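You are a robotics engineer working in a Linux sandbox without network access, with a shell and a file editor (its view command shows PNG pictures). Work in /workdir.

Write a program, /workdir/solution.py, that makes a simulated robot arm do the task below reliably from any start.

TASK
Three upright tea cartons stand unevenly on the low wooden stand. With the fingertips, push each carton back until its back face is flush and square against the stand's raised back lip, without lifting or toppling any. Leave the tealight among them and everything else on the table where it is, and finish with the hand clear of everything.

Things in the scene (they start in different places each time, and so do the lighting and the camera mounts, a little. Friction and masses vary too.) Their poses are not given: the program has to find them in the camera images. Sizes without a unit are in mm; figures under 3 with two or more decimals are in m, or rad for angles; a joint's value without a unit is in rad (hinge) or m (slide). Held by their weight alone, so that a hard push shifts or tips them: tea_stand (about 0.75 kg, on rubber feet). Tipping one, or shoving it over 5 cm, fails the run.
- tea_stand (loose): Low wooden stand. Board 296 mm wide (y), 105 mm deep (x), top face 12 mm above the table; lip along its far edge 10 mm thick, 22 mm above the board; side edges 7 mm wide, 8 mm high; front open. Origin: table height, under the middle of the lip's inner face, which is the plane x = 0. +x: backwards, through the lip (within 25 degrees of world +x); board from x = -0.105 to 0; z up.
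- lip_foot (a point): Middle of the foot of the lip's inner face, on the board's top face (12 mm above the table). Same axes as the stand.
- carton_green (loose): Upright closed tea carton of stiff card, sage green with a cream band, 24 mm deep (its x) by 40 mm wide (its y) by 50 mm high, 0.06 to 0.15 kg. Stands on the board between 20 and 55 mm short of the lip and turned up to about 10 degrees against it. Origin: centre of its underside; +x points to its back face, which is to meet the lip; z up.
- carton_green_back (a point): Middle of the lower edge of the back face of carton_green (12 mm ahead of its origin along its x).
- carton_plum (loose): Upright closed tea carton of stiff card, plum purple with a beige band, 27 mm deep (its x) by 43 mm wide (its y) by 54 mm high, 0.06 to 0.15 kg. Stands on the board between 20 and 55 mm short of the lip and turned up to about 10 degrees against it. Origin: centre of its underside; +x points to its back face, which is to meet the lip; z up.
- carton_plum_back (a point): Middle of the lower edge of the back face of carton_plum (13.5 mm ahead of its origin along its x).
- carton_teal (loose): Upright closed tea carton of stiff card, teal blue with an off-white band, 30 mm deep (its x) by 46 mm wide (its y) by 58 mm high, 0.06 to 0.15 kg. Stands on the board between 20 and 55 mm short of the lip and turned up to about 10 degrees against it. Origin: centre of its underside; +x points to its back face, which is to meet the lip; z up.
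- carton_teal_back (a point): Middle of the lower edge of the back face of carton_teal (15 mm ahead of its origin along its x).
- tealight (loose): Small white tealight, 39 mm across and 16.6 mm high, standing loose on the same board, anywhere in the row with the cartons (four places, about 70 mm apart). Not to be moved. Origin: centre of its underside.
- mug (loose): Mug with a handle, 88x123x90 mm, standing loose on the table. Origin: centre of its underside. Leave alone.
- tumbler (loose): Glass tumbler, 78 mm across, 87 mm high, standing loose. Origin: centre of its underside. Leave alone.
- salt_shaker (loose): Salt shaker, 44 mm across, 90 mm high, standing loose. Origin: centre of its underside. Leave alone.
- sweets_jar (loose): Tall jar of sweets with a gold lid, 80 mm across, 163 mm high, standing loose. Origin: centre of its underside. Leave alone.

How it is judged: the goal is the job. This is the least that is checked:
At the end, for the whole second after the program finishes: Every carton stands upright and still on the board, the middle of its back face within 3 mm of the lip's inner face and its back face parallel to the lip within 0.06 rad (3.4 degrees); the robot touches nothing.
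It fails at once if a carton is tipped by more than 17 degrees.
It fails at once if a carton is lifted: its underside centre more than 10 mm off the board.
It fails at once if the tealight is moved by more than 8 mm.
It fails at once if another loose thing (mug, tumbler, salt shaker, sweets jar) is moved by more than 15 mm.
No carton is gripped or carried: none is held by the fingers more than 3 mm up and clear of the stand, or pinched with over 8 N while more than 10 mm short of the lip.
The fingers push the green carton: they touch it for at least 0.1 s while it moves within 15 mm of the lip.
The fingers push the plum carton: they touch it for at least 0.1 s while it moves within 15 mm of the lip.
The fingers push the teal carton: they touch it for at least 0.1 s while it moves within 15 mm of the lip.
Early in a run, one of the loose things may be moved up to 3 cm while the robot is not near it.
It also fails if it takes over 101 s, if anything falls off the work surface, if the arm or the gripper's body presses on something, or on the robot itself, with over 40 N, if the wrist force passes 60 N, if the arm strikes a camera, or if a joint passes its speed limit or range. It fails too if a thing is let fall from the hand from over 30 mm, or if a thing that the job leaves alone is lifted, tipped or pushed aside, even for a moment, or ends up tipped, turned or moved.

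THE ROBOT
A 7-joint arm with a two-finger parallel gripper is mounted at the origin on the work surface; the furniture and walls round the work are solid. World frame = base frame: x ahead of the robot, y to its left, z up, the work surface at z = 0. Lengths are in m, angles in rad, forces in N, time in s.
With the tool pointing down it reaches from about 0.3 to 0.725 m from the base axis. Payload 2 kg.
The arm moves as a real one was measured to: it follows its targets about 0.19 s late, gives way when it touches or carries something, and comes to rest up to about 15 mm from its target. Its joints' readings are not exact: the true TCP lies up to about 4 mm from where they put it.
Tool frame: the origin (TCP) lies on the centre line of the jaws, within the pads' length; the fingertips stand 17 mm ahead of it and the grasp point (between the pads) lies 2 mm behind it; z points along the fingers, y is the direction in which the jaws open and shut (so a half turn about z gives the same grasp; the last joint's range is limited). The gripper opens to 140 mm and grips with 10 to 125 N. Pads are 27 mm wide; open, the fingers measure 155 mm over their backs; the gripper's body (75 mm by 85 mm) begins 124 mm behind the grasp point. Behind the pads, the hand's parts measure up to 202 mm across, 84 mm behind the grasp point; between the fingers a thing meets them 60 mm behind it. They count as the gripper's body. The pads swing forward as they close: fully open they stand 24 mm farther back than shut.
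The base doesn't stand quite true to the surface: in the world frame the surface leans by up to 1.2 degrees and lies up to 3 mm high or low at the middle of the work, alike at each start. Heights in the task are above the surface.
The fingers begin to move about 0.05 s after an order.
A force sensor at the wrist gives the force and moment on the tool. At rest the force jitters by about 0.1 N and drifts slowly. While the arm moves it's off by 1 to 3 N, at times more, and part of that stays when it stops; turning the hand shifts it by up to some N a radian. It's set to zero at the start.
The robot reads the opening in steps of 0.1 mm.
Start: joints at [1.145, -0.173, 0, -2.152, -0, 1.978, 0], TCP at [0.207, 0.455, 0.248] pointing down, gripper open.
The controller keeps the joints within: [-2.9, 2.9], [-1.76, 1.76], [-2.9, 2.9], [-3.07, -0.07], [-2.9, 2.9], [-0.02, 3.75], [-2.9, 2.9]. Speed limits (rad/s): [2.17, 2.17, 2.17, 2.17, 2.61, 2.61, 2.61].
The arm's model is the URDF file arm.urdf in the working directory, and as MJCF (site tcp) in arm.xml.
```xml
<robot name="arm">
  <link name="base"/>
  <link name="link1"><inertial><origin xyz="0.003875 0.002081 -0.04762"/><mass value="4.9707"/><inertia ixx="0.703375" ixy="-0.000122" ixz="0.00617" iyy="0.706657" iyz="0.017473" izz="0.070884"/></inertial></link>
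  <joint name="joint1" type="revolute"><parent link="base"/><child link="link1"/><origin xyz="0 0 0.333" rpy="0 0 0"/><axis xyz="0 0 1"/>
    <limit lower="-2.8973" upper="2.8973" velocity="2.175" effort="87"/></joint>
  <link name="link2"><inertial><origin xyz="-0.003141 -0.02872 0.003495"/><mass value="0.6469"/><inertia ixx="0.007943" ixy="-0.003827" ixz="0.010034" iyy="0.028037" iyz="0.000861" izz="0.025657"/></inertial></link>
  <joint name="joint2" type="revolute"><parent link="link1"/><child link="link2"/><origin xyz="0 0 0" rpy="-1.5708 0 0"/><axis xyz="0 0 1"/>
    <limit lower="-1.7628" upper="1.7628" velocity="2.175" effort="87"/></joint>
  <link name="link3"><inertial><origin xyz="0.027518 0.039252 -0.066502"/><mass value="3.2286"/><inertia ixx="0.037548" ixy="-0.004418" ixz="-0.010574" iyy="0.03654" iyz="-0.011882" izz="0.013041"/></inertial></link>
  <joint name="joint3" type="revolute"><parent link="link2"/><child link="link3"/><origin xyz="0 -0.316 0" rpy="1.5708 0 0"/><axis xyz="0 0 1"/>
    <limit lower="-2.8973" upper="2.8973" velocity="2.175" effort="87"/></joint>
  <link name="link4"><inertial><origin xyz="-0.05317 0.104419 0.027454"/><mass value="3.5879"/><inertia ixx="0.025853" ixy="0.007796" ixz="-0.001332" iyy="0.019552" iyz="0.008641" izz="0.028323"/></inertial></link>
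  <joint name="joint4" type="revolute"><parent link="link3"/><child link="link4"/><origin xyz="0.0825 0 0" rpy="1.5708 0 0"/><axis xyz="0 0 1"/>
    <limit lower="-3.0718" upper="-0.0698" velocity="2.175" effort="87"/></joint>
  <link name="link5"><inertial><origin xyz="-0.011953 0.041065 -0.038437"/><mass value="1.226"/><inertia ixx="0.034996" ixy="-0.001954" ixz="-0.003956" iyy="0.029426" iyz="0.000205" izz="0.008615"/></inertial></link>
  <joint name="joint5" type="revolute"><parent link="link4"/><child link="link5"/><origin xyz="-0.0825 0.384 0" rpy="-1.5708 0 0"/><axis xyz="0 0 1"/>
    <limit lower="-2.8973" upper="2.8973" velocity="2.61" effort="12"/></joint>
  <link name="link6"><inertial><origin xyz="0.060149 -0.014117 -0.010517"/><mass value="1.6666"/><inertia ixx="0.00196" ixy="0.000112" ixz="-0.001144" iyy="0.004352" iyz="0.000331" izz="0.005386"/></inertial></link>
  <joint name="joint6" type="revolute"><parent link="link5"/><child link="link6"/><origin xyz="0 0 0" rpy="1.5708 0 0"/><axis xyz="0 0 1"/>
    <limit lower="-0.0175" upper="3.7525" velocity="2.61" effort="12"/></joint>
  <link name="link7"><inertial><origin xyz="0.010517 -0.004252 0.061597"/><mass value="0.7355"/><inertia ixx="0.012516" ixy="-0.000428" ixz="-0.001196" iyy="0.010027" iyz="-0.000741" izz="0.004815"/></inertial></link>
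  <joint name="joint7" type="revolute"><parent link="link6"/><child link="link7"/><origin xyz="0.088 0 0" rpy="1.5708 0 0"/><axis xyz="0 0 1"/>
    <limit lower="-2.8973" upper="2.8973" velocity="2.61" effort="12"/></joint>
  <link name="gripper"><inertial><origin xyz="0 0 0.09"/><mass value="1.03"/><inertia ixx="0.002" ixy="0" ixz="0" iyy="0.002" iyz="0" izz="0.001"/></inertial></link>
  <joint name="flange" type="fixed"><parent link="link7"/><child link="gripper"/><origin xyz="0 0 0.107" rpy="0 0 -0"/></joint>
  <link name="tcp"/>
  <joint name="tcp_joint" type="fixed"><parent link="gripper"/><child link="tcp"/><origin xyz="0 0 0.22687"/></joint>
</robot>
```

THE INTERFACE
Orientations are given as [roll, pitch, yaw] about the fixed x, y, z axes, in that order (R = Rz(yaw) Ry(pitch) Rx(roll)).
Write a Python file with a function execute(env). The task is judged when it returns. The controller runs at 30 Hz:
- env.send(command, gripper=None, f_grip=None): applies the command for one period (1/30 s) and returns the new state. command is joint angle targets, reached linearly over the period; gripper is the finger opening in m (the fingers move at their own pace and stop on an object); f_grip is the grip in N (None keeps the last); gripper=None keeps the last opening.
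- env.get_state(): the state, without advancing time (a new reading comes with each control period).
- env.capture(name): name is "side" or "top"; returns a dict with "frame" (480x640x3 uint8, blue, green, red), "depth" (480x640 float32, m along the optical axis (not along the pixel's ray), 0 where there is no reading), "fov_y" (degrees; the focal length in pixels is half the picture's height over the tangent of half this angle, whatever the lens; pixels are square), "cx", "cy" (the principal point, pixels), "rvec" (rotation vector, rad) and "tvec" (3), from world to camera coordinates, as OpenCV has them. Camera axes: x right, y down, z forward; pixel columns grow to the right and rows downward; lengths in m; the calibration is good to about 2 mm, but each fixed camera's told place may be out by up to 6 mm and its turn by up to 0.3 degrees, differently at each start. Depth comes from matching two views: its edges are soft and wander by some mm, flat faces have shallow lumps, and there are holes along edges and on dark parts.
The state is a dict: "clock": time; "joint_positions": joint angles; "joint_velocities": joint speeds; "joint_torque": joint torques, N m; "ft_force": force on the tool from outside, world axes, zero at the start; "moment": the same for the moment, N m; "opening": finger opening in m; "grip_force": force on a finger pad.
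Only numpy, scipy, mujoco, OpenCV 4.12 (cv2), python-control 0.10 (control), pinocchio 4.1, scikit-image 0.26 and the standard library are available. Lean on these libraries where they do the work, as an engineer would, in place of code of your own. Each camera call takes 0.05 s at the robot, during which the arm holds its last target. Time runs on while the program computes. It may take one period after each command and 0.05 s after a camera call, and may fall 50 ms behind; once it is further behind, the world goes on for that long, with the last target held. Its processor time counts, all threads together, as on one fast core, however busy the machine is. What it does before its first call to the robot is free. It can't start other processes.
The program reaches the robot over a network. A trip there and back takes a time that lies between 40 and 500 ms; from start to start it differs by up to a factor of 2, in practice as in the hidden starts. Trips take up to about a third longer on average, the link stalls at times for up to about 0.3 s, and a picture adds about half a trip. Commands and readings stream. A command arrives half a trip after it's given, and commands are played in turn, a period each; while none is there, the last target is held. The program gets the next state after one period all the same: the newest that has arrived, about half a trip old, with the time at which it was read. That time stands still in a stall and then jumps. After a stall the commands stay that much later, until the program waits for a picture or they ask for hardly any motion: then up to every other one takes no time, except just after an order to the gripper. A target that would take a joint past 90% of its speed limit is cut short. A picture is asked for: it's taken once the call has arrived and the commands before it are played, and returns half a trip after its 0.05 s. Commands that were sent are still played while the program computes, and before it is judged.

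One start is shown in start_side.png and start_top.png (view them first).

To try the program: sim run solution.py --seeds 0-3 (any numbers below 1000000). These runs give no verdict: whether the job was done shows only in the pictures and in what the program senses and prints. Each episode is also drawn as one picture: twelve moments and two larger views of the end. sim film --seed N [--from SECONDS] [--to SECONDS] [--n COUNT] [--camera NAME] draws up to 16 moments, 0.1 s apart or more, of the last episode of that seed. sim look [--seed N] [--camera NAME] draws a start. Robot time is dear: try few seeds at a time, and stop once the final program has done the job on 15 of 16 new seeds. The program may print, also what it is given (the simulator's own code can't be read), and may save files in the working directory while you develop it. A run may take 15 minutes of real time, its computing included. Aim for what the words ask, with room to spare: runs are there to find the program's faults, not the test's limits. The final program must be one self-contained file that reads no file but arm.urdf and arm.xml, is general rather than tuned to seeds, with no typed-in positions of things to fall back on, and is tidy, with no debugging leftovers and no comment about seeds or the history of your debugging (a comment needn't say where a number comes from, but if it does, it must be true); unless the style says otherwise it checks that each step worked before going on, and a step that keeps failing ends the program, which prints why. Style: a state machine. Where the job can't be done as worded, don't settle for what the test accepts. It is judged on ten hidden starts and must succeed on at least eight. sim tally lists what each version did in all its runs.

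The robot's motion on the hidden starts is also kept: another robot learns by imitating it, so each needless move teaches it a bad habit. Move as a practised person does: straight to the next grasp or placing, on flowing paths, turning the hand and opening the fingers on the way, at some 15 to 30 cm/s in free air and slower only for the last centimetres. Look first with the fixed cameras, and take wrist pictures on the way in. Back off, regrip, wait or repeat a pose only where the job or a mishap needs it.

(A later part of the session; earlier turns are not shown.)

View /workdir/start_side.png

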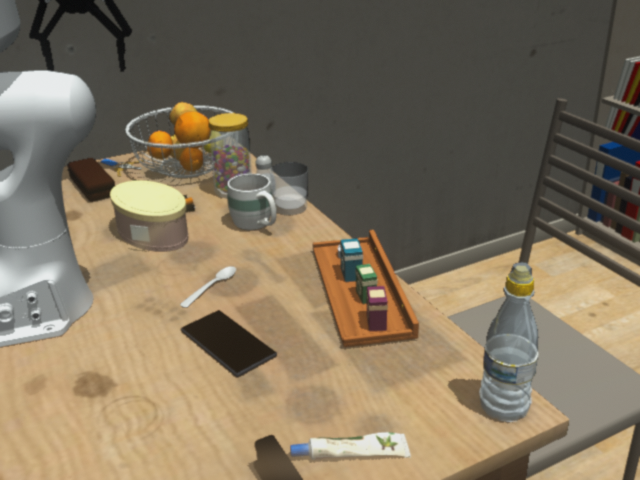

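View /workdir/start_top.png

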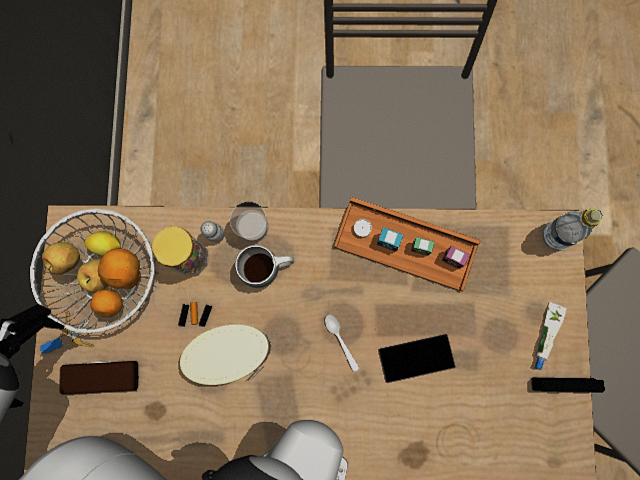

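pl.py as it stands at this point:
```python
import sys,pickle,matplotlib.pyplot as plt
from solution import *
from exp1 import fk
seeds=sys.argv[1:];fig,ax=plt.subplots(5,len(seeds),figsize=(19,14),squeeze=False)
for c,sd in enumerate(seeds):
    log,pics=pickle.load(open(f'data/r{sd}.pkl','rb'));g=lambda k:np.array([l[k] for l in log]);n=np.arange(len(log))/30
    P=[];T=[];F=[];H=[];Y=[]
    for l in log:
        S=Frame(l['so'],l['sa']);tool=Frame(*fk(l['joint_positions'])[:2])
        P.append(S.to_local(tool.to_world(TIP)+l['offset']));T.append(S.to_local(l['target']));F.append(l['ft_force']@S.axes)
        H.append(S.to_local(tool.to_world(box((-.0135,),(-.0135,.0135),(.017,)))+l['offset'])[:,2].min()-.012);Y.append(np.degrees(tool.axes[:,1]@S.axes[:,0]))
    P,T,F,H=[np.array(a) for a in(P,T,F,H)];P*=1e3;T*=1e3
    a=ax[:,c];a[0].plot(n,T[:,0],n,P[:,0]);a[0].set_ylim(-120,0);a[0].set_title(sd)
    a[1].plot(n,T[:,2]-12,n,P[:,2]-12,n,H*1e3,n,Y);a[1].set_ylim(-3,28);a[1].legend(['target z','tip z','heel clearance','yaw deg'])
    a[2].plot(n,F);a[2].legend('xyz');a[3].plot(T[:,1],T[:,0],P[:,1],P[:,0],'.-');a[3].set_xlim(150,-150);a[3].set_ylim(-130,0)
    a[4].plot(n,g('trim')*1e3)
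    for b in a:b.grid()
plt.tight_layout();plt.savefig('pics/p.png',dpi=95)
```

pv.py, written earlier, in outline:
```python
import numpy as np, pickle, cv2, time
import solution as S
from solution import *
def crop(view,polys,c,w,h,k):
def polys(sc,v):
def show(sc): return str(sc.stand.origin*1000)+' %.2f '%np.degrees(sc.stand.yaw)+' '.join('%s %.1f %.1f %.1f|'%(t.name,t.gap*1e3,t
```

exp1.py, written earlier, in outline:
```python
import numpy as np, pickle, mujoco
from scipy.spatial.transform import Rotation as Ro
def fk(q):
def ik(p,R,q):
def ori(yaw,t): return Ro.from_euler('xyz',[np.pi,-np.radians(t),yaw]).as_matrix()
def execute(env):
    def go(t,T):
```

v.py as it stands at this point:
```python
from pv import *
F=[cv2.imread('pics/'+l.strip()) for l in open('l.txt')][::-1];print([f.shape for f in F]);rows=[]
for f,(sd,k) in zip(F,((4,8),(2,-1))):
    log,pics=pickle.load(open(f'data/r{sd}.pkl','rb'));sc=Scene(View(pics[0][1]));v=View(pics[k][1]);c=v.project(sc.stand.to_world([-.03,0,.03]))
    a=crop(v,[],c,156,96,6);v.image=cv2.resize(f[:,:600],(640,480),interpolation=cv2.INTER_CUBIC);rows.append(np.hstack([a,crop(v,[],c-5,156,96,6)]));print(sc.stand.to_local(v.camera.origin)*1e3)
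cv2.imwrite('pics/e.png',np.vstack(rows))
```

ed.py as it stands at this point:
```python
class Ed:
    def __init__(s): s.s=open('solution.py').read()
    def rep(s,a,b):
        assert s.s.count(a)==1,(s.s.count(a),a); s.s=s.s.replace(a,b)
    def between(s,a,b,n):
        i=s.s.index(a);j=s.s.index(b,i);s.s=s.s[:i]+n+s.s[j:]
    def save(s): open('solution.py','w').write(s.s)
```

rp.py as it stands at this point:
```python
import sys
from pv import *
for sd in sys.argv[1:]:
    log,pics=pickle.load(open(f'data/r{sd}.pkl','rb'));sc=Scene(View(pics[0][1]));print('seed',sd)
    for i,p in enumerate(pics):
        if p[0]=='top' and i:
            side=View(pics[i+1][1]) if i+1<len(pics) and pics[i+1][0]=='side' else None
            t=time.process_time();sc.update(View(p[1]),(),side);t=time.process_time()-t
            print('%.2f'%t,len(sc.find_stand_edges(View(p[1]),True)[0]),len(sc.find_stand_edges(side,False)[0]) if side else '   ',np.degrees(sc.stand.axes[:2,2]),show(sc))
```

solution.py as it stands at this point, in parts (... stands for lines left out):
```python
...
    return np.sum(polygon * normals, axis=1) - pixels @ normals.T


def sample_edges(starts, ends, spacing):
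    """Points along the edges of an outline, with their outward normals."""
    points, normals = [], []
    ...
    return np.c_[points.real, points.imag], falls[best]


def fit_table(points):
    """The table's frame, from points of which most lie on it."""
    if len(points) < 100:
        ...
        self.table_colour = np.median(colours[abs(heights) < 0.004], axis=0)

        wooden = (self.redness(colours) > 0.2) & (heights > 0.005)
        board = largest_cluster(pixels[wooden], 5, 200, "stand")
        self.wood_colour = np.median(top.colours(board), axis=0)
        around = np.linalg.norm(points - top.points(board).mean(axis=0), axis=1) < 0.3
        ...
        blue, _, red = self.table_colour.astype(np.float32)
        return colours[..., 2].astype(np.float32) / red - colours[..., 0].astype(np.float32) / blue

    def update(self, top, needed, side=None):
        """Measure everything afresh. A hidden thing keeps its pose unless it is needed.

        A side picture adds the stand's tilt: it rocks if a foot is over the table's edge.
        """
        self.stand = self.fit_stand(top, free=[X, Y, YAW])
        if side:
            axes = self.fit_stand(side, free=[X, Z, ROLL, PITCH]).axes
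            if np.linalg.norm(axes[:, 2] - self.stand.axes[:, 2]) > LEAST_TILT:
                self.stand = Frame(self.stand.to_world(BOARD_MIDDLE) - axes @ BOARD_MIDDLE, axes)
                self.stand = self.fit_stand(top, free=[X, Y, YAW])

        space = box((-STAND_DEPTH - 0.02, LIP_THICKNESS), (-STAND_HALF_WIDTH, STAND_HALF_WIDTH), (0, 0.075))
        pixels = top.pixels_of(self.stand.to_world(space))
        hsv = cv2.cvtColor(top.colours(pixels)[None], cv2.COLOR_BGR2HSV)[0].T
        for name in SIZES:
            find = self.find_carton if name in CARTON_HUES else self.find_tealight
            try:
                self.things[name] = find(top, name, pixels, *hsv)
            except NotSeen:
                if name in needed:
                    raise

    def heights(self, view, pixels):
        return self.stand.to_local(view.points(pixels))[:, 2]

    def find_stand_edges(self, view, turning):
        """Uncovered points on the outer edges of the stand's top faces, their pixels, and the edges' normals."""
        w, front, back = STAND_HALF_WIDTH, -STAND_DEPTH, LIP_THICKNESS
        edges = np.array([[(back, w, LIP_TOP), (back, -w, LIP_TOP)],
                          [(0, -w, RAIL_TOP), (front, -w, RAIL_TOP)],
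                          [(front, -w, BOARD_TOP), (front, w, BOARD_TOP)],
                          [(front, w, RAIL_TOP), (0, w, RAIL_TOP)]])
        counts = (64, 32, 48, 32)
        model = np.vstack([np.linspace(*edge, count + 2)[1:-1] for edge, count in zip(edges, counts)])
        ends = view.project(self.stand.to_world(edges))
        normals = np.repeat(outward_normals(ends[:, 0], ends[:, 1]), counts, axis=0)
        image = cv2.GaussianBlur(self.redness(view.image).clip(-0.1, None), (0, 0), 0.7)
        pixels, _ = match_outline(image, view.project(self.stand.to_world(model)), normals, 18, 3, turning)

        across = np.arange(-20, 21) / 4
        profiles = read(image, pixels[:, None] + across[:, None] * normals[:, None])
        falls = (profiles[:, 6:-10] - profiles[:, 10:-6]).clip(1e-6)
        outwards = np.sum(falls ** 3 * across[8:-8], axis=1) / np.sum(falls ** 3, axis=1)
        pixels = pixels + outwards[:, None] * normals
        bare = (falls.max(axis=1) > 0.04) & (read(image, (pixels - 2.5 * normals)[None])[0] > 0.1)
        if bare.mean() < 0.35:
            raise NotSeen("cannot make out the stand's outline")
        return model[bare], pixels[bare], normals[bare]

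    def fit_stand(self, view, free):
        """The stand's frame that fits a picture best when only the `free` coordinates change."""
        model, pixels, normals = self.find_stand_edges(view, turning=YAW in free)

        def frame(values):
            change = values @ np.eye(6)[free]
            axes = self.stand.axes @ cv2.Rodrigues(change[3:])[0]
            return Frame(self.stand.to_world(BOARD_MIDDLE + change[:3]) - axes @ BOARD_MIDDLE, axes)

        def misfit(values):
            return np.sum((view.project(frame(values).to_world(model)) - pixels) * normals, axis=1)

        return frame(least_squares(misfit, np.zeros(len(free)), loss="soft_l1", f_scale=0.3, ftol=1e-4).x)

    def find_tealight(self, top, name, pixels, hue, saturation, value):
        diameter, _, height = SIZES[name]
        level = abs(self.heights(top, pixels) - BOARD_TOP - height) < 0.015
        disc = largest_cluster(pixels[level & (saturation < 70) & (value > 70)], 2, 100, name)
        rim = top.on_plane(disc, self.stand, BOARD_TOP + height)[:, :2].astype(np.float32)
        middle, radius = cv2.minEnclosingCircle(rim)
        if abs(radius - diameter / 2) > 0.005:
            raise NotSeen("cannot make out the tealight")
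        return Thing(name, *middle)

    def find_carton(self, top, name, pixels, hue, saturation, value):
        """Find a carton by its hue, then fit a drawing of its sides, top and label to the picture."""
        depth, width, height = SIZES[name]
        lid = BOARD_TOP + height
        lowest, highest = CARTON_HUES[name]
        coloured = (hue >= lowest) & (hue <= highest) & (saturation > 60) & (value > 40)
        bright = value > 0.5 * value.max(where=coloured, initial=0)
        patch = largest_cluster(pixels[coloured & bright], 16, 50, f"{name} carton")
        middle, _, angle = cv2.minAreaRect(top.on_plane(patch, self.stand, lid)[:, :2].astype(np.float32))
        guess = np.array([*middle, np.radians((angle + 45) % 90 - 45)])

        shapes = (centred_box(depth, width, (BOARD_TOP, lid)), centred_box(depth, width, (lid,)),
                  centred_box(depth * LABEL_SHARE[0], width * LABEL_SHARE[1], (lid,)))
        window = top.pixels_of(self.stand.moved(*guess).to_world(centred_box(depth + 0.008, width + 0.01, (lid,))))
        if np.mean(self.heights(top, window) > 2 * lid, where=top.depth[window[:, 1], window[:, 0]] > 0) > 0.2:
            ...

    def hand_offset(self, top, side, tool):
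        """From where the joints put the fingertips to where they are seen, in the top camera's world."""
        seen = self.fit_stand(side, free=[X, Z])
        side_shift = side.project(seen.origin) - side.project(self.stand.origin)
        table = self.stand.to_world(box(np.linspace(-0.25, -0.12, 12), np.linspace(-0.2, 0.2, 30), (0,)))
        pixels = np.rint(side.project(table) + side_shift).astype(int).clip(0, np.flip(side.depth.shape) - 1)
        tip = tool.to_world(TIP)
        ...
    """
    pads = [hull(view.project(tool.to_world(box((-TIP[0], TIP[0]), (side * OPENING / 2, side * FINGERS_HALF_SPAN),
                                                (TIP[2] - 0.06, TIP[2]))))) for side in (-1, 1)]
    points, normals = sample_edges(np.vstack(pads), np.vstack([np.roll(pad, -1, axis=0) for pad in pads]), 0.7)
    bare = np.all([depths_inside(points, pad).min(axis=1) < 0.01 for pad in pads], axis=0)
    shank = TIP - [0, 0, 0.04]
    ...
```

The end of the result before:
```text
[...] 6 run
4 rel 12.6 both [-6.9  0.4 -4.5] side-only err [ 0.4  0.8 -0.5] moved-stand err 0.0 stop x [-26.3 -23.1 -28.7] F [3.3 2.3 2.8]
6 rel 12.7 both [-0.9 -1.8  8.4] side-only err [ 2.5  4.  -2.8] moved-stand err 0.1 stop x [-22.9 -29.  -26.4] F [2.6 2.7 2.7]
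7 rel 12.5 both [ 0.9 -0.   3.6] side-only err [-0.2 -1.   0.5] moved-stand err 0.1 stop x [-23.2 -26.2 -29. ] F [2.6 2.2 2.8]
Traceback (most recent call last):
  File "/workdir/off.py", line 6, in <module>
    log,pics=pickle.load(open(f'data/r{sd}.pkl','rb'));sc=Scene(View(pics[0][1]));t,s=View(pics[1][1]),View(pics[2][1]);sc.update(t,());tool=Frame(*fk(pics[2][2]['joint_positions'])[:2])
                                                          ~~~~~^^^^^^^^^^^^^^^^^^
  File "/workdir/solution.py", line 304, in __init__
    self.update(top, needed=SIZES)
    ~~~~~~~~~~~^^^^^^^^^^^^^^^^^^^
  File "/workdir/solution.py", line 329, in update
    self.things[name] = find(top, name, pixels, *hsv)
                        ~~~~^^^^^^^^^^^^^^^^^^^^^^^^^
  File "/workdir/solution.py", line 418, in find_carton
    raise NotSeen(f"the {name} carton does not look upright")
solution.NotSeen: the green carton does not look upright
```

```bash
cd /workdir; python pl.py 9 10; cat > v.py <<'E'
from pv import *
from exp1 import fk
ls=S.least_squares;R=[]
import inspect
def spy(f,x,**k):
    r=ls(f,x,**k)
    if 'x_scale' in k:
        L=inspect.currentframe().f_back.f_locals;R.append('%s %.2f'%(L['name'][0],np.linalg.norm(r.fun)/np.linalg.norm(L['tints'])));r.fun=r.fun*0
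    return r
S.least_squares=spy
for sd in range(11):
    log,pics=pickle.load(open(f'data/r{sd}.pkl','rb'));R.clear();sc=Scene(View(pics[0][1]));sc.update(View([p for p in pics if p[0]=='top'][-1][1]),());print(sd,R)
log,pics=pickle.load(open('data/r10.pkl','rb'));sc=Scene(View(pics[0][1]));r=[];r2=[]
for i in(1,3):
    t,s=View(pics[i][1]),View(pics[i+1][1]);sc.update(t,(),s);tool=Frame(*fk(pics[i+1][2]['joint_positions'])[:2]);print(np.degrees(sc.stand.axes[:2,2]))
    sh=s.project(sc.fit_stand(s,[0,2]).origin)-s.project(sc.stand.origin)
    try: fs=finger_shift(s,tool,(0,0,1));ft=finger_shift(t,tool,(1,0,0))
    except NotSeen as e: print(e)
    print(sh,fs,ft)
    r.append(crop(s,[a+sh for a in polys(sc,s)]+[a+fs for a in pads(s,tool)],s.project(sc.stand.to_world([-.05,.0,.05])),156,170,6))
    r2.append(crop(t,polys(sc,t)+[a+ft for a in pads(t,tool)],t.project(sc.stand.to_world([-.05,.0,.03])),156,100,6))
cv2.imwrite('pics/e.png',np.vstack([np.hstack(r),np.hstack(r2)]))
E
python v.py
```

View /workdir/pics/e.png

View /workdir/pics/p.png

```text
0 ['g 0.15', 'p 0.20', 't 0.12', 'g 0.14', 'p 0.21', 't 0.12']
1 ['g 0.14', 'p 0.19', 't 0.13', 'g 0.16', 'p 0.20', 't 0.13']
2 ['g 0.16', 'p 0.21', 't 0.14', 'g 0.16', 'p 0.22', 't 0.13']
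3 ['g 0.17', 'p 0.21', 't 0.13', 'g 0.19', 'p 0.21', 't 0.16']
4 ['g 0.18', 'p 0.22', 't 0.16', 'g 0.19', 'p 0.22', 't 0.14']
5 ['g 0.18', 'p 0.20', 't 0.14', 'g 0.18', 'p 0.19', 't 0.14']
6 ['g 0.17', 'p 0.19', 't 0.15', 'g 0.16', 'p 0.19', 't 0.14']
7 ['g 0.17', 'p 0.19', 't 0.15', 'g 0.19', 'p 0.20', 't 0.13']
8 ['g 0.73', 'p 0.20', 't 0.14', 'g 0.73', 'p 0.20', 't 0.17']
9 ['g 0.16', 'p 0.18', 't 0.14', 'g 0.17', 'p 0.18', 't 0.13']
10 ['g 0.17', 'p 0.20', 't 0.14', 'g 0.15', 'p 0.21', 't 0.14']
[ 2.7 -0.9]
[-0.6  0. ] [-2.9 -2.6] [-0.6  0.6]
[ 0.6 -0. ]
[0.3 2.1] [-3.6 -2.2] [-1.2  0.4]
```

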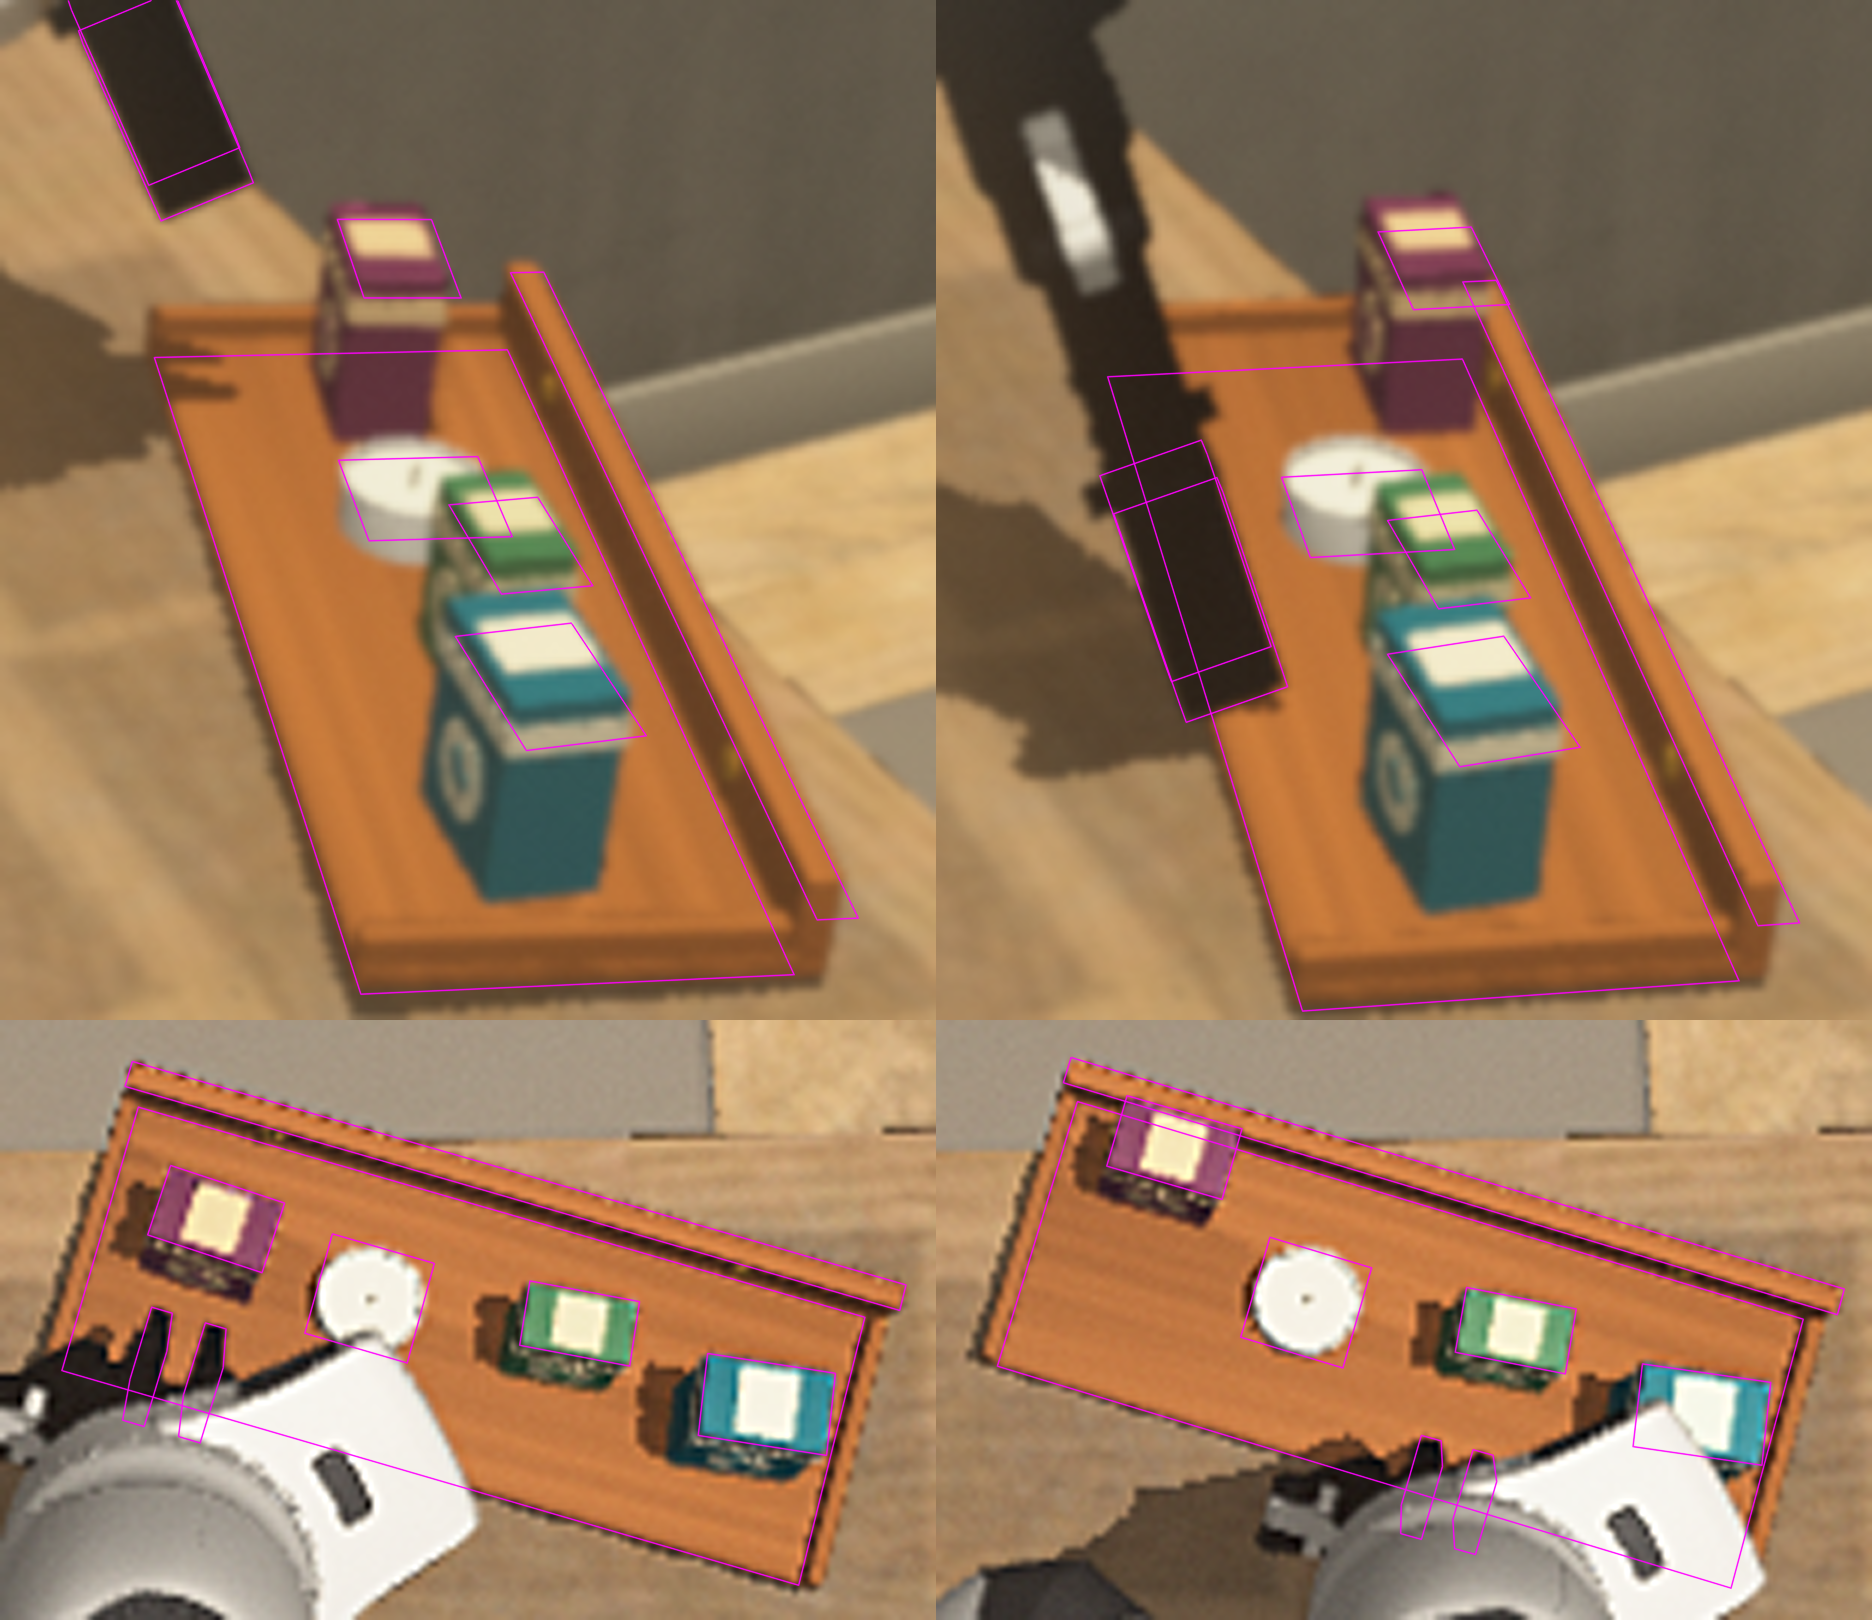

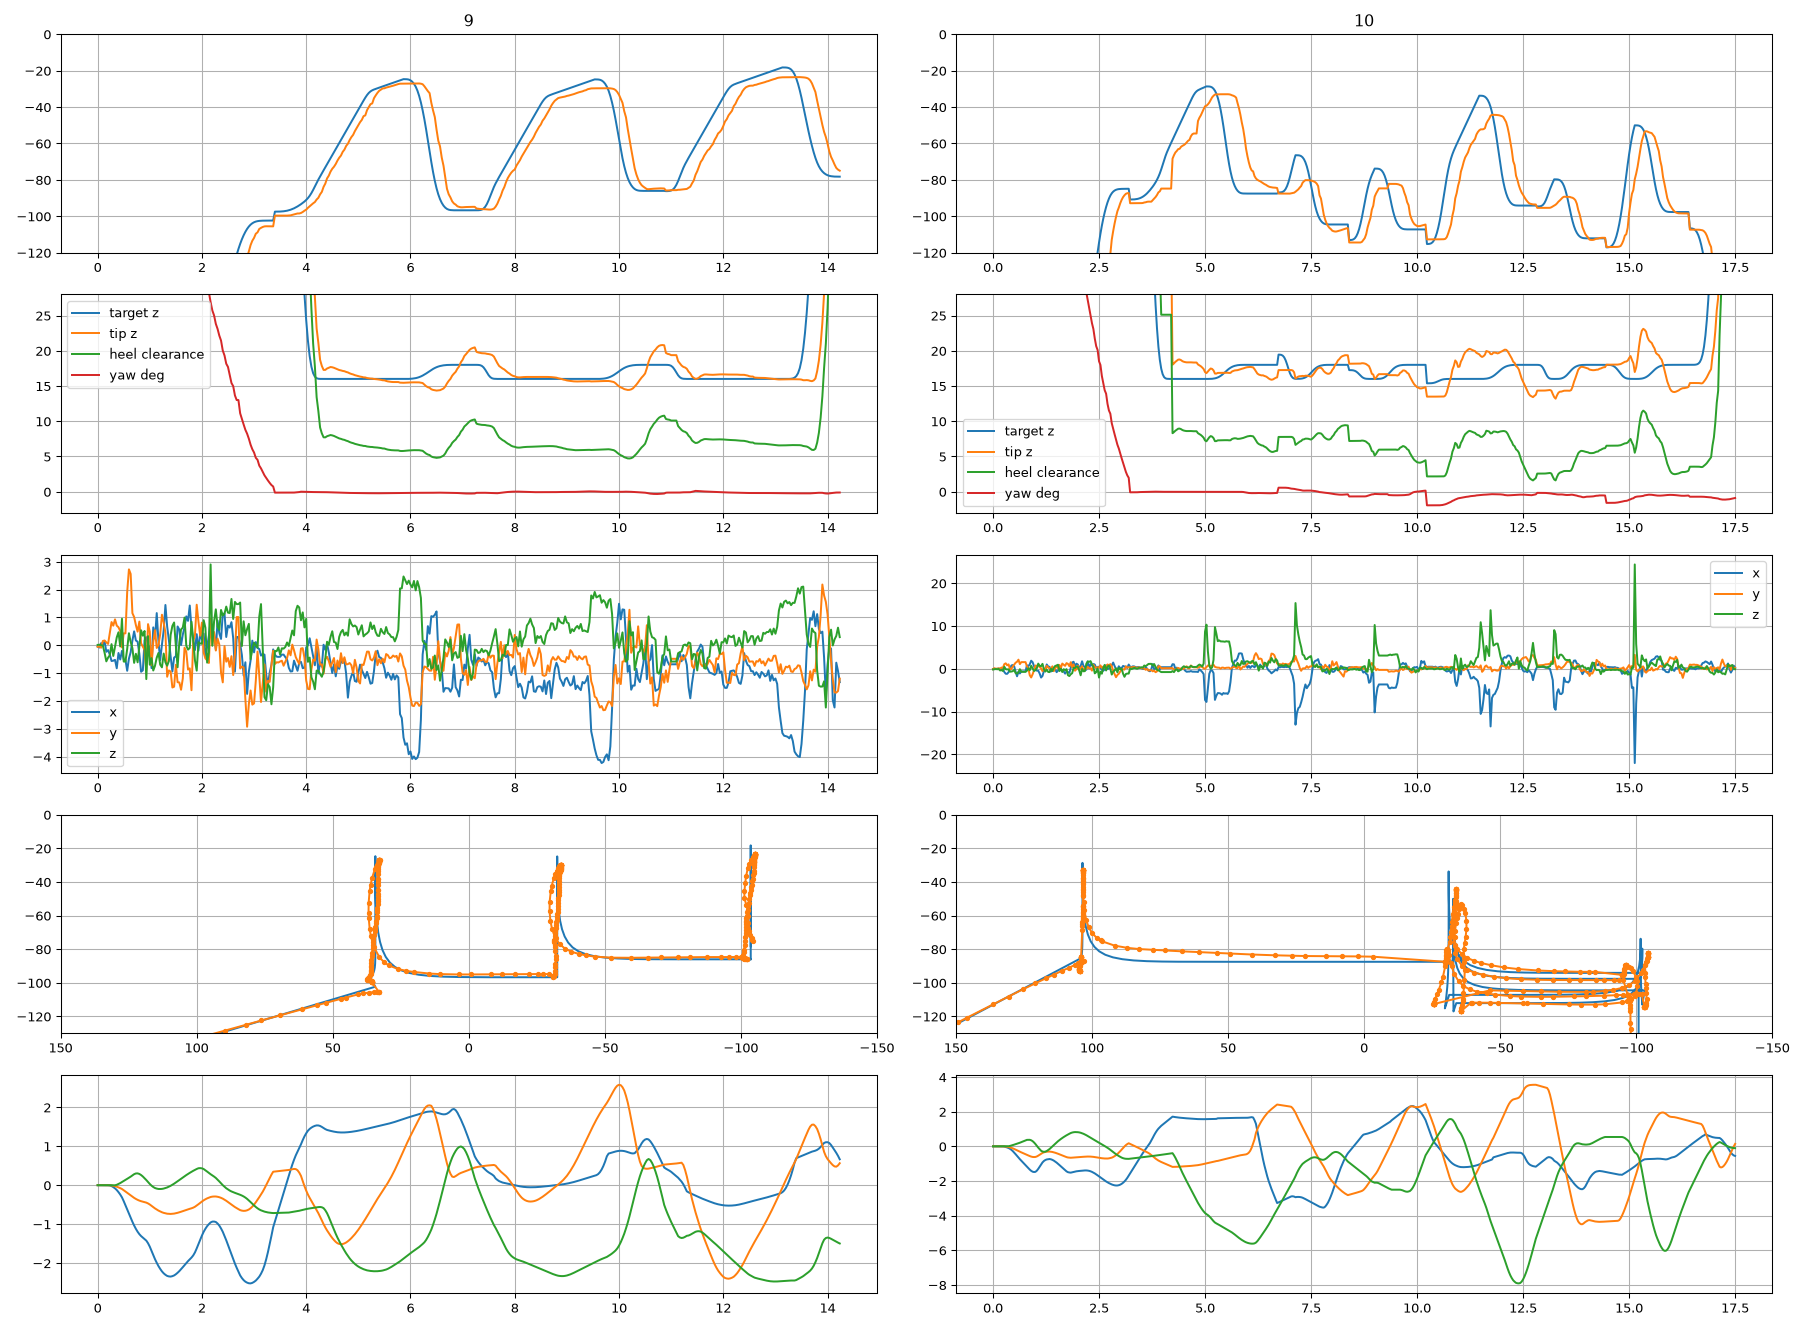

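```bash
cd /workdir; grep -A14 "^seed 9: ran" out.txt | grep check | cut -c1-170; grep -A40 "^seed 10: ran" out.txt | grep check | cut -c1-60; python - <<'E'
from ed import Ed
e=Ed()
e.between("    def update(self, top","    def find_tealight",'''    def update(self, top, needed, side=None):
        """Measure everything afresh. A hidden thing keeps its pose unless it is needed.

        A side picture adds the stand's tilt: it rocks if a foot is over the table's edge.
        """
        self.stand = self.fit_stand(top, self.stand, [X, Y, YAW], search=18)
        space = box((-STAND_DEPTH - 0.02, LIP_THICKNESS), (-STAND_HALF_WIDTH, STAND_HALF_WIDTH), (0, 0.075))
        pixels = top.pixels_of(self.stand.to_world(space))
        hsv = cv2.cvtColor(top.colours(pixels)[None], cv2.COLOR_BGR2HSV)[0].T
        for name in SIZES:
            find = self.find_carton if name in CARTON_HUES else self.find_tealight
            try:
                self.things[name] = find(top, name, pixels, *hsv)
            except NotSeen:
                if name in needed:
                    raise
        if side:
            guess = Frame(self.stand.origin + self.side_error(side), self.stand.axes)
            axes = self.fit_stand(side, guess, [X, Z, ROLL, PITCH]).axes
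            if np.linalg.norm(axes[:, Z] - self.stand.axes[:, Z]) > LEAST_TILT:
                self.stand = Frame(self.stand.to_world(BOARD_MIDDLE) - axes @ BOARD_MIDDLE, axes)
                self.update(top, needed)

    def heights(self, view, pixels):
        return self.stand.to_local(view.points(pixels))[:, Z]

    def fit_stand(self, view, guess, free, search=0):
        """Fit the `free` coordinates of the stand's frame to its edges, after a search over some pixels."""
        w, front, back = STAND_HALF_WIDTH, -STAND_DEPTH, LIP_THICKNESS
        edges = np.array([[(back, w, LIP_TOP), (back, -w, LIP_TOP)],
                          [(0, -w, RAIL_TOP), (front, -w, RAIL_TOP)],
                          [(front, -w, BOARD_TOP), (front, w, BOARD_TOP)],
                          [(front, w, RAIL_TOP), (0, w, RAIL_TOP)]])
        counts = (64, 32, 48, 32)
        model = np.vstack([np.linspace(*edge, count + 2)[1:-1] for edge, count in zip(edges, counts)])
        ends = view.project(guess.to_world(edges))
        normals = np.repeat(outward_normals(ends[:, 0], ends[:, 1]), counts, axis=0)
        image = cv2.GaussianBlur(self.redness(view.image).clip(-0.1, None), (0, 0), 0.7)

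        def frame(values):
            change = values @ np.eye(6)[free]
            axes = guess.axes @ cv2.Rodrigues(change[3:])[0]
            return Frame(guess.to_world(BOARD_MIDDLE + change[:3]) - axes @ BOARD_MIDDLE, axes)

        def outline(values):
            return view.project(frame(values).to_world(model))

        def misfit(values, seen, bare):
            return np.sum((outline(values) - seen) * normals, axis=1)[bare]

        values = np.zeros(len(free))
        pixels = outline(values)
        if search:
            pixels, _ = match_outline(image, pixels, normals, search, 3, turning=True)
        for _ in range(2):
            seen, falls = snap_to_edges(image, pixels, normals)
            bare = (falls > 0.04) & (read(image, [seen - 3 * normals])[0] > 0.15)
            if bare.mean() < 0.3:
                raise NotSeen("cannot make out the stand's outline")
            values = least_squares(misfit, values, args=(seen, bare), loss="soft_l1", f_scale=0.3, ftol=1e-4).x
            pixels = outline(values)
        return frame(values)

    def side_error(self, side):
        """How far the side camera's world is shifted across its view, going by the cartons' pale labels."""
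        cartons = [self.things[name] for name in CARTON_HUES]
        labels = [hull(side.project(self.stand.moved(carton.x, carton.y, carton.yaw).to_world(label(carton.name))))
                  for carton in cartons]
        points, normals = sample_outlines(labels)
        image = cv2.GaussianBlur(side.image[..., 1] / np.float32(255), (0, 0), 0.6)
        seen, falls = match_outline(image, points, normals, 12, 1)
        if np.mean(falls > 0.03) < 0.55:
            raise NotSeen("cannot make out the cartons from the side")
        return np.linalg.pinv(side.slopes(self.stand.origin)) @ np.mean(seen - points, axis=0)

''')
e.rep('''        seen = self.fit_stand(side, free=[X, Z])
        side_shift = side.project(seen.origin) - side.project(self.stand.origin)
''','''        side_shift = side.slopes(self.stand.origin) @ self.side_error(side)
''')
e.rep("""centred_box(depth, width, (lid,)),
                  centred_box(depth * LABEL_SHARE[0], width * LABEL_SHARE[1], (lid,)))""","centred_box(depth, width, (lid,)), label(name))")
e.rep("def hull(",'''def label(name):
    depth, width, height = SIZES[name]
    return centred_box(depth * LABEL_SHARE[0], width * LABEL_SHARE[1], (BOARD_TOP + height,))


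def hull(''')
e.between("def sample_edges","def read(",'''def sample_outlines(polygons):
    """Points along the edges of convex polygons, with their outward normals."""
    starts, ends = np.vstack(polygons), np.vstack([np.roll(polygon, -1, axis=0) for polygon in polygons])
    points, normals = [], []
    for start, end, normal in zip(starts, ends, outward_normals(starts, ends)):
        count = max(1, int(1.5 * np.linalg.norm(end - start)))
        points.append(start + np.outer((np.arange(count) + 0.5) / count, end - start))
        normals.append(np.tile(normal, (count, 1)))
    return np.vstack(points), np.vstack(normals)


def largest_cluster(pixels, bridge, least, what):
    """The largest group of pixels that hangs together across gaps of `bridge`, less specks and thin lines."""
    if len(pixels) >= least:
        local = tuple((pixels - pixels.min(axis=0) + 1).T)
        mask = np.zeros(np.ptp(pixels, axis=0) + 3, np.uint8)
        mask[local] = 1
        mask = cv2.morphologyEx(mask, cv2.MORPH_OPEN, cv2.getStructuringElement(cv2.MORPH_CROSS, (3, 3)))
        groups = (cv2.connectedComponents(cv2.dilate(mask, np.ones((bridge, bridge), np.uint8)))[1] * mask)[local]
        pixels = pixels[groups == 1 + np.bincount(groups, minlength=2)[1:].argmax()]
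    if len(pixels) < least:
        raise NotSeen(f"cannot see the {what}")
    return pixels


''')
e.rep("largest_cluster(pixels[wooden], 5, 200,","3 * largest_cluster(pixels[wooden] // 3, 3, 200,")
e.rep("def fit_table(",'''def snap_to_edges(image, points, normals):
    """Move each point along its normal to where `image` falls fastest. Also returns that fall."""
    across = np.arange(-14, 15) / 4
    profiles = read(image, points[:, None] + across[:, None] * normals[:, None])
    falls = (profiles[:, :-4] - profiles[:, 4:]).clip(1e-6)
    outwards = np.sum(falls ** 3 * across[2:-2], axis=1) / np.sum(falls ** 3, axis=1)
    return points + outwards[:, None] * normals, falls.max(axis=1)


def fit_table(''')
e.rep("sample_edges(np.vstack(pads), np.vstack([np.roll(pad, -1, axis=0) for pad in pads]), 0.7)","sample_outlines(pads)")
e.rep("        bright = value > 0.5 * value.max(where=coloured, initial=0)\n","")
e.rep("pixels[coloured & bright], 16, 50","pixels[coloured], 16, 50")
e.rep("(saturation > 60) & (value > 40)","(saturation > 50) & (value > 0.4 * self.wood_colour.max())")
e.save()
E
cat > rp.py <<'E'
import sys
from pv import *
from exp1 import fk
for sd in sys.argv[1:]:
    log,pics=pickle.load(open(f'data/r{sd}.pkl','rb'));sc=Scene(View(pics[0][1]));print('seed',sd,np.degrees(sc.stand.axes[:2,2]))
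    for i,p in enumerate(pics[:9]):
        if p[0]=='top' and i:
            side=View(pics[i+1][1]) if i+1<len(pics) and pics[i+1][0]=='side' else None
            old=dict(sc.things);t=time.process_time();sc.update(View(p[1]),(),side);t=time.process_time()-t
            print('%.2f'%t,show(sc),[n for n in old if old[n] is sc.things[n]])
            if side:
                er=sc.side_error(side);g=Frame(sc.stand.origin+er,sc.stand.axes);f=sc.fit_stand(side,g,[X,Z,ROLL,PITCH])
                try: o=sc.hand_offset(View(p[1]),side,Frame(*fk(pics[i+1][2]['joint_positions'])[:2]))*1e3
                except NotSeen as e: o=e
                print('      SIDE tilt',np.degrees(f.axes[:2,2]),'err',er*1e3,'edges-labels',(f.to_world(BOARD_MIDDLE)-g.to_world(BOARD_MIDDLE))*1e3,'off',o)
E
export OPENBLAS_NUM_THREADS=1; python rp.py 0 1 2 3 4 5 6 7 8 9 10
```

```text
     8.14 check  [ 523.9 -276.5   -2.9] -8.37 green 41.7 -103.7 7.5| plum -0.2 33.6 0.0| teal 46.9 -32.5 4.7| teali 24.3 108.5 0.0| 
    11.97 check  [ 524.  -276.5   -2.9] -8.33 green 41.9 -103.6 7.3| plum -0.2 33.5 -0.1| teal 0.1 -36.1 -0.4| teali 24.3 108.5 0.0| 
    15.65 check  [ 524.9 -276.2   -2.9] -7.80 green 1.7 -109.2 -0.6| plum 0.4 33.3 -0.5| teal 1.2 -36.4 -0.8| teali 24.2 108.5 0.0| 
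     8.24 check  [ 519.6 -285.3   -4.8] -18.61 green 34.4 -3
    10.42 check  [ 526.5 -287.8   -6.4] -18.45 green 33.3 -3
    12.92 check  [ 532.6 -287.7   -8.5] -16.67 green 35.1 -3
    16.06 check  [ 533.3 -288.1   -8.6] -16.85 green 20.7 -3
    18.18 check  [ 537.8 -288.5   -9. ] -15.89 green 18.1 -3
    20.64 check  [ 546.  -290.8   -9.7] -15.63 green 19.0 -3
seed 0 [0.7 0.2]
0.05 [ 514.3 -279.1    5.4] -20.51 green 27.1 -38.5 3.7| plum 25.4 -104.4 -8.4| teal 32.3 38.5 -5.9| tealight 21.8 107.7 0.0| []
      SIDE tilt [ 2.  -0.1] err [-6.1 -2.  -7.7] edges-labels [-0.2  0.1 -0.4] off [1.5 0.2 6.6]
0.03 [ 514.1 -279.7    5.4] -20.57 green 27.1 -37.9 3.8| plum 25.4 -104.4 -8.4| teal -0.5 39.6 -0.2| tealight 21.8 107.9 0.0| ['plum']
0.04 [ 514.4 -279.5    5.4] -20.53 green -0.2 -42.0 -0.1| plum 25.5 -104.1 -8.5| teal -0.4 39.4 -0.3| tealight 22.0 107.7 0.0| []
0.04 [ 514.6 -279.3    5.4] -20.40 green -0.0 -42.1 -0.5| plum -0.2 -105.3 -0.3| teal -0.4 39.2 -0.6| tealight 21.9 107.9 0.0| []
seed 1 [ 0.9 -0.1]
0.06 [ 505.8 -197.9   -4.3] -5.38 green 41.7 104.3 -1.4| plum 39.6 -32.9 0.9| teal 32.6 31.2 -1.1| tealight 39.3 -105.3 0.0| []
      SIDE tilt [ 0.2 -0. ] err [ 8.9 -7.  -1.7] edges-labels [ 0.1 -0.  -1.6] off [-4.4  7.2 -2.7]
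0.05 [ 505.8 -198.    -4.3] -5.44 green -0.1 104.1 -0.0| plum 39.6 -32.9 0.9| teal 32.7 31.2 -1.0| tealight 39.2 -105.3 0.0| ['plum']
0.04 [ 505.9 -198.1   -4.3] -5.52 green 0.1 104.1 0.0| plum 39.6 -32.9 1.0| teal 0.1 28.3 0.1| tealight 37.6 -105.6 0.0| []
0.04 [ 505.9 -198.1   -4.3] -5.51 green 0.1 104.1 0.0| plum -0.3 -36.6 -0.1| teal 0.1 28.4 0.1| tealight 38.1 -105.3 0.0| []
seed 2 [0.6 0. ]
0.05 [ 509.5 -275.4    1.2] -19.18 green 42.7 36.3 -7.7| plum 36.9 -34.0 -5.9| teal 21.7 -103.5 2.4| tealight 27.8 106.2 0.0| []
      SIDE tilt [0.4 0.1] err [-2.7  3.6  2. ] edges-labels [-0.1  0.  -1.1] off [3.3 0.5 1.8]
0.04 [ 509.5 -275.4    1.2] -19.21 green -0.3 35.9 -0.3| plum 36.8 -33.9 -5.9| teal 21.6 -103.5 2.4| tealight 27.5 106.4 0.0| []
0.04 [ 509.5 -275.4    1.2] -19.20 green -0.2 35.9 -0.3| plum -0.5 -35.8 -0.2| teal 21.7 -103.4 2.4| tealight 27.0 106.0 0.0| []
0.05 [ 509.7 -275.4    1.2] -19.09 green -0.1 35.8 -0.4| plum -0.3 -35.9 -0.4| teal 0.0 -107.6 0.0| tealight 26.5 106.4 0.0| []
seed 3 [1.1 0.4]
0.05 [ 501.9 -288.9   -0.4] -11.25 green 39.0 -34.5 -5.9| plum 46.1 104.4 0.4| teal 39.9 -104.3 8.5| tealight 24.1 32.0 0.0| []
      SIDE tilt [1.1 0.4] err [-1.   0.7 -0. ] edges-labels [ 0.1 -0.  -0.8] off [ 0.5 -5.5 -0.4]
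0.04 [ 501.8 -289.    -0.4] -11.35 green 38.9 -34.5 -5.8| plum 0.0 102.3 0.1| teal 39.7 -104.4 9.7| tealight 24.1 32.0 0.0| []
0.04 [ 502.  -288.9   -0.4] -11.29 green 0.0 -36.8 0.2| plum 0.0 102.2 0.0| teal 39.9 -104.3 8.6| tealight 24.3 31.8 0.0| []
0.04 [ 502.  -289.    -0.4] -11.27 green 0.1 -36.8 0.2| plum -0.0 102.3 0.0| teal 0.3 -109.2 -0.1| tealight 24.2 32.1 0.0| []
seed 4 [0.8 0.1]
0.11 [ 511.8 -252.    -8.8] -19.52 green 26.7 35.7 -5.6| plum 31.9 104.1 -0.5| teal 35.2 -32.1 -2.4| tealight 17.0 -101.3 0.0| []
      SIDE tilt [ 4.1 -0.1] err [ 4.9 -1.3  2.5] edges-labels [ 0.6 -0.2 -1.2] off [-6.8  0.4 -4.8]
0.04 [ 511.8 -252.1   -8.8] -19.57 green 26.7 35.8 -5.5| plum -0.6 105.4 0.2| teal 35.2 -32.1 -2.4| tealight 17.1 -101.5 0.0| ['teal']
0.05 [ 511.9 -252.3   -8.8] -19.65 green -0.4 40.2 0.0| plum -0.4 105.5 0.2| teal 35.1 -32.0 -2.1| tealight 16.6 -101.3 0.0| []
0.04 [ 511.9 -252.3   -8.8] -19.65 green -0.4 40.2 0.1| plum -0.4 105.5 0.2| teal -0.4 -33.3 -0.3| tealight 17.0 -101.4 0.0| []
seed 5 [0.8 0.3]
0.06 [ 502.4 -274.6   -3.1] -12.81 green 39.4 -31.9 7.6| plum 46.0 37.2 7.5| teal 27.5 -103.6 -4.6| tealight 29.6 102.6 0.0| []
      SIDE tilt [-0.3  0.2] err [0.3 3.5 4.4] edges-labels [ 1.3 -0.3 -2.4] off [-2.5 -0.5 -2.5]
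0.05 [ 502.3 -274.8   -3.1] -12.90 green 39.2 -31.7 7.7| plum -0.3 33.6 -0.2| teal 27.2 -103.5 -4.3| tealight 29.7 102.7 0.0| []
0.05 [ 502.5 -274.9   -3.1] -12.84 green -0.2 -35.7 -0.3| plum -0.1 33.7 -0.2| teal 27.5 -103.3 -4.5| tealight 29.8 102.8 0.0| []
0.04 [ 502.8 -274.8   -3.1] -12.65 green 0.3 -35.8 -0.4| plum 0.1 33.6 -0.4| teal 0.5 -106.2 -0.7| tealight 29.8 102.8 0.0| []
seed 6 [0.7 0.3]
0.06 [ 510.4 -272.9    7.5] -14.47 green 31.9 31.9 -3.4| plum 46.6 -107.1 5.8| teal 46.6 -31.2 4.1| tealight 16.9 105.5 0.0| []
      SIDE tilt [1.2 0. ] err [-0.2 -0.9 -1.2] edges-labels [ 0.8 -0.2 -0.8] off [-0.3 -1.9  7.5]
0.04 [ 510.5 -273.1    7.5] -14.59 green -0.0 30.4 0.1| plum 46.6 -107.1 6.5| teal 46.5 -31.0 5.1| tealight 17.3 105.5 0.0| []
0.05 [ 510.8 -273.2    7.5] -14.45 green 0.1 30.5 -0.0| plum 47.1 -106.8 5.8| teal 0.2 -34.4 -0.3| tealight 17.4 105.4 0.0| []
0.04 [ 510.9 -273.5    7.5] -14.33 green 0.2 30.8 -0.1| plum 0.4 -110.7 -0.6| teal 0.4 -34.2 -0.4| tealight 17.2 106.0 0.0| []
seed 7 [0.7 0.1]
0.06 [ 514.1 -210.     1.4] -16.79 green 41.8 107.6 5.4| plum 41.5 -35.6 -3.8| teal 21.1 -102.5 0.7| tealight 22.1 34.6 0.0| []
      SIDE tilt [0.5 0.1] err [-6.   3.  -1.2] edges-labels [ 0.5 -0.2 -1.4] off [ 1.2 -0.2  2.2]
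0.05 [ 514.  -210.4    1.4] -17.03 green 0.2 106.9 0.3| plum 41.4 -35.4 -3.6| teal 20.8 -102.3 0.9| tealight 22.3 34.9 0.0| []
0.05 [ 514.  -210.5    1.4] -17.00 green 0.2 107.0 0.3| plum -0.2 -34.2 0.0| teal 20.9 -102.1 0.9| tealight 22.3 35.0 0.0| []
0.04 [ 514.5 -210.2    1.4] -16.81 green 0.2 106.6 0.1| plum 0.2 -34.6 -0.1| teal 0.4 -105.3 -0.1| tealight 22.5 34.7 0.0| []
seed 8 [0.9 0.1]
0.05 [ 504.9 -203.3    0.4] -8.09 green 45.1 -37.5 -2.0| plum 25.7 103.8 -4.3| teal 40.3 -104.3 -1.1| tealight 40.0 35.5 0.0| []
0.05 [ 504.9 -203.3    0.4] -8.09 green 45.1 -37.5 -2.0| plum 25.7 103.8 -4.3| teal 40.3 -104.3 -1.1| tealight 40.2 34.6 0.0| []
0.06 [ 504.8 -203.2    0.4] -8.03 green 45.0 -37.6 -2.1| plum 25.4 103.8 -4.3| teal 40.3 -104.3 -1.2| tealight 40.2 34.6 0.0| ['tealight']
      SIDE tilt [0.4 0.2] err [ 2.8 -4.3 -3.2] edges-labels [ 0.1 -0.  -1.1] off [-1.3 -2.2  1.4]
0.05 [ 504.9 -203.4    0.4] -8.20 green 45.0 -37.5 -1.9| plum -0.1 105.5 0.2| teal 40.1 -104.3 -1.0| tealight 40.3 34.6 0.0| []
seed 9 [0.9 0.2]
0.07 [ 523.9 -276.5   -2.8] -8.33 green 41.8 -103.6 7.3| plum 47.7 34.3 -7.5| teal 46.9 -32.5 4.7| tealight 24.2 108.5 0.0| []
      SIDE tilt [0.3 0.4] err [-10.9   5.9  -2.1] edges-labels [ 1.8 -0.3 -2.5] off [ 5.8  0.6 -2.1]
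0.05 [ 523.9 -276.5   -2.8] -8.36 green 41.7 -103.7 7.5| plum -0.2 33.6 0.0| teal 46.9 -32.5 4.7| tealight 24.3 108.5 0.0| []
0.05 [ 523.9 -276.5   -2.8] -8.33 green 41.8 -103.6 7.4| plum -0.2 33.6 -0.1| teal -0.0 -36.1 -0.3| tealight 24.0 108.4 0.0| []
0.05 [ 523.9 -276.5   -2.8] -8.34 green -0.2 -108.9 -0.1| plum -0.2 33.6 -0.0| teal -0.0 -36.0 -0.3| tealight 24.3 108.6 0.0| []
seed 10 [ 0.8 -0.3]
0.13 [ 518.3 -284.7   -7.6] -18.33 green 34.8 -33.1 6.0| plum 34.5 102.1 -2.5| teal 43.3 -103.2 7.6| tealight 30.5 39.4 0.0| []
      SIDE tilt [ 4. -0.] err [-1.1  6.1  6.1] edges-labels [ 0.3 -0.1 -1.9] off the cameras disagree about the fingertips
0.10 [ 519.4 -285.3   -5.3] -18.64 green 34.9 -33.0 5.8| plum 5.9 102.8 0.6| teal 43.5 -103.2 8.6| tealight 31.6 39.0 0.0| []
      SIDE tilt [ 1.3 -0.1] err [-1.1  6.1  6. ] edges-labels [ 0.4 -0.1 -1.9] off [-4.3 -3.9 -1.2]
0.12 [ 525.7 -288.1   -7.8] -18.94 green 34.7 -32.9 6.1| plum 5.5 103.0 0.2| teal 42.9 -103.1 7.4| tealight 32.2 39.3 0.0| []
      SIDE tilt [ 4.4 -0.1] err [-1.   6.3  6.2] edges-labels [ 0.1 -0.1 -1.9] off [-7.6 -7.2  3.1]
0.07 [ 532.6 -288.4   -8.3] -17.23 green 34.7 -32.9 5.9| plum 5.5 103.2 0.9| teal 43.3 -103.0 7.4| tealight 33.2 40.3 0.0| []
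      SIDE tilt [4.7 0. ] err [-1.   6.5  6.5] edges-labels [ 0.2 -0.1 -1.9] off [-5.9 -8.1  2.4]
```

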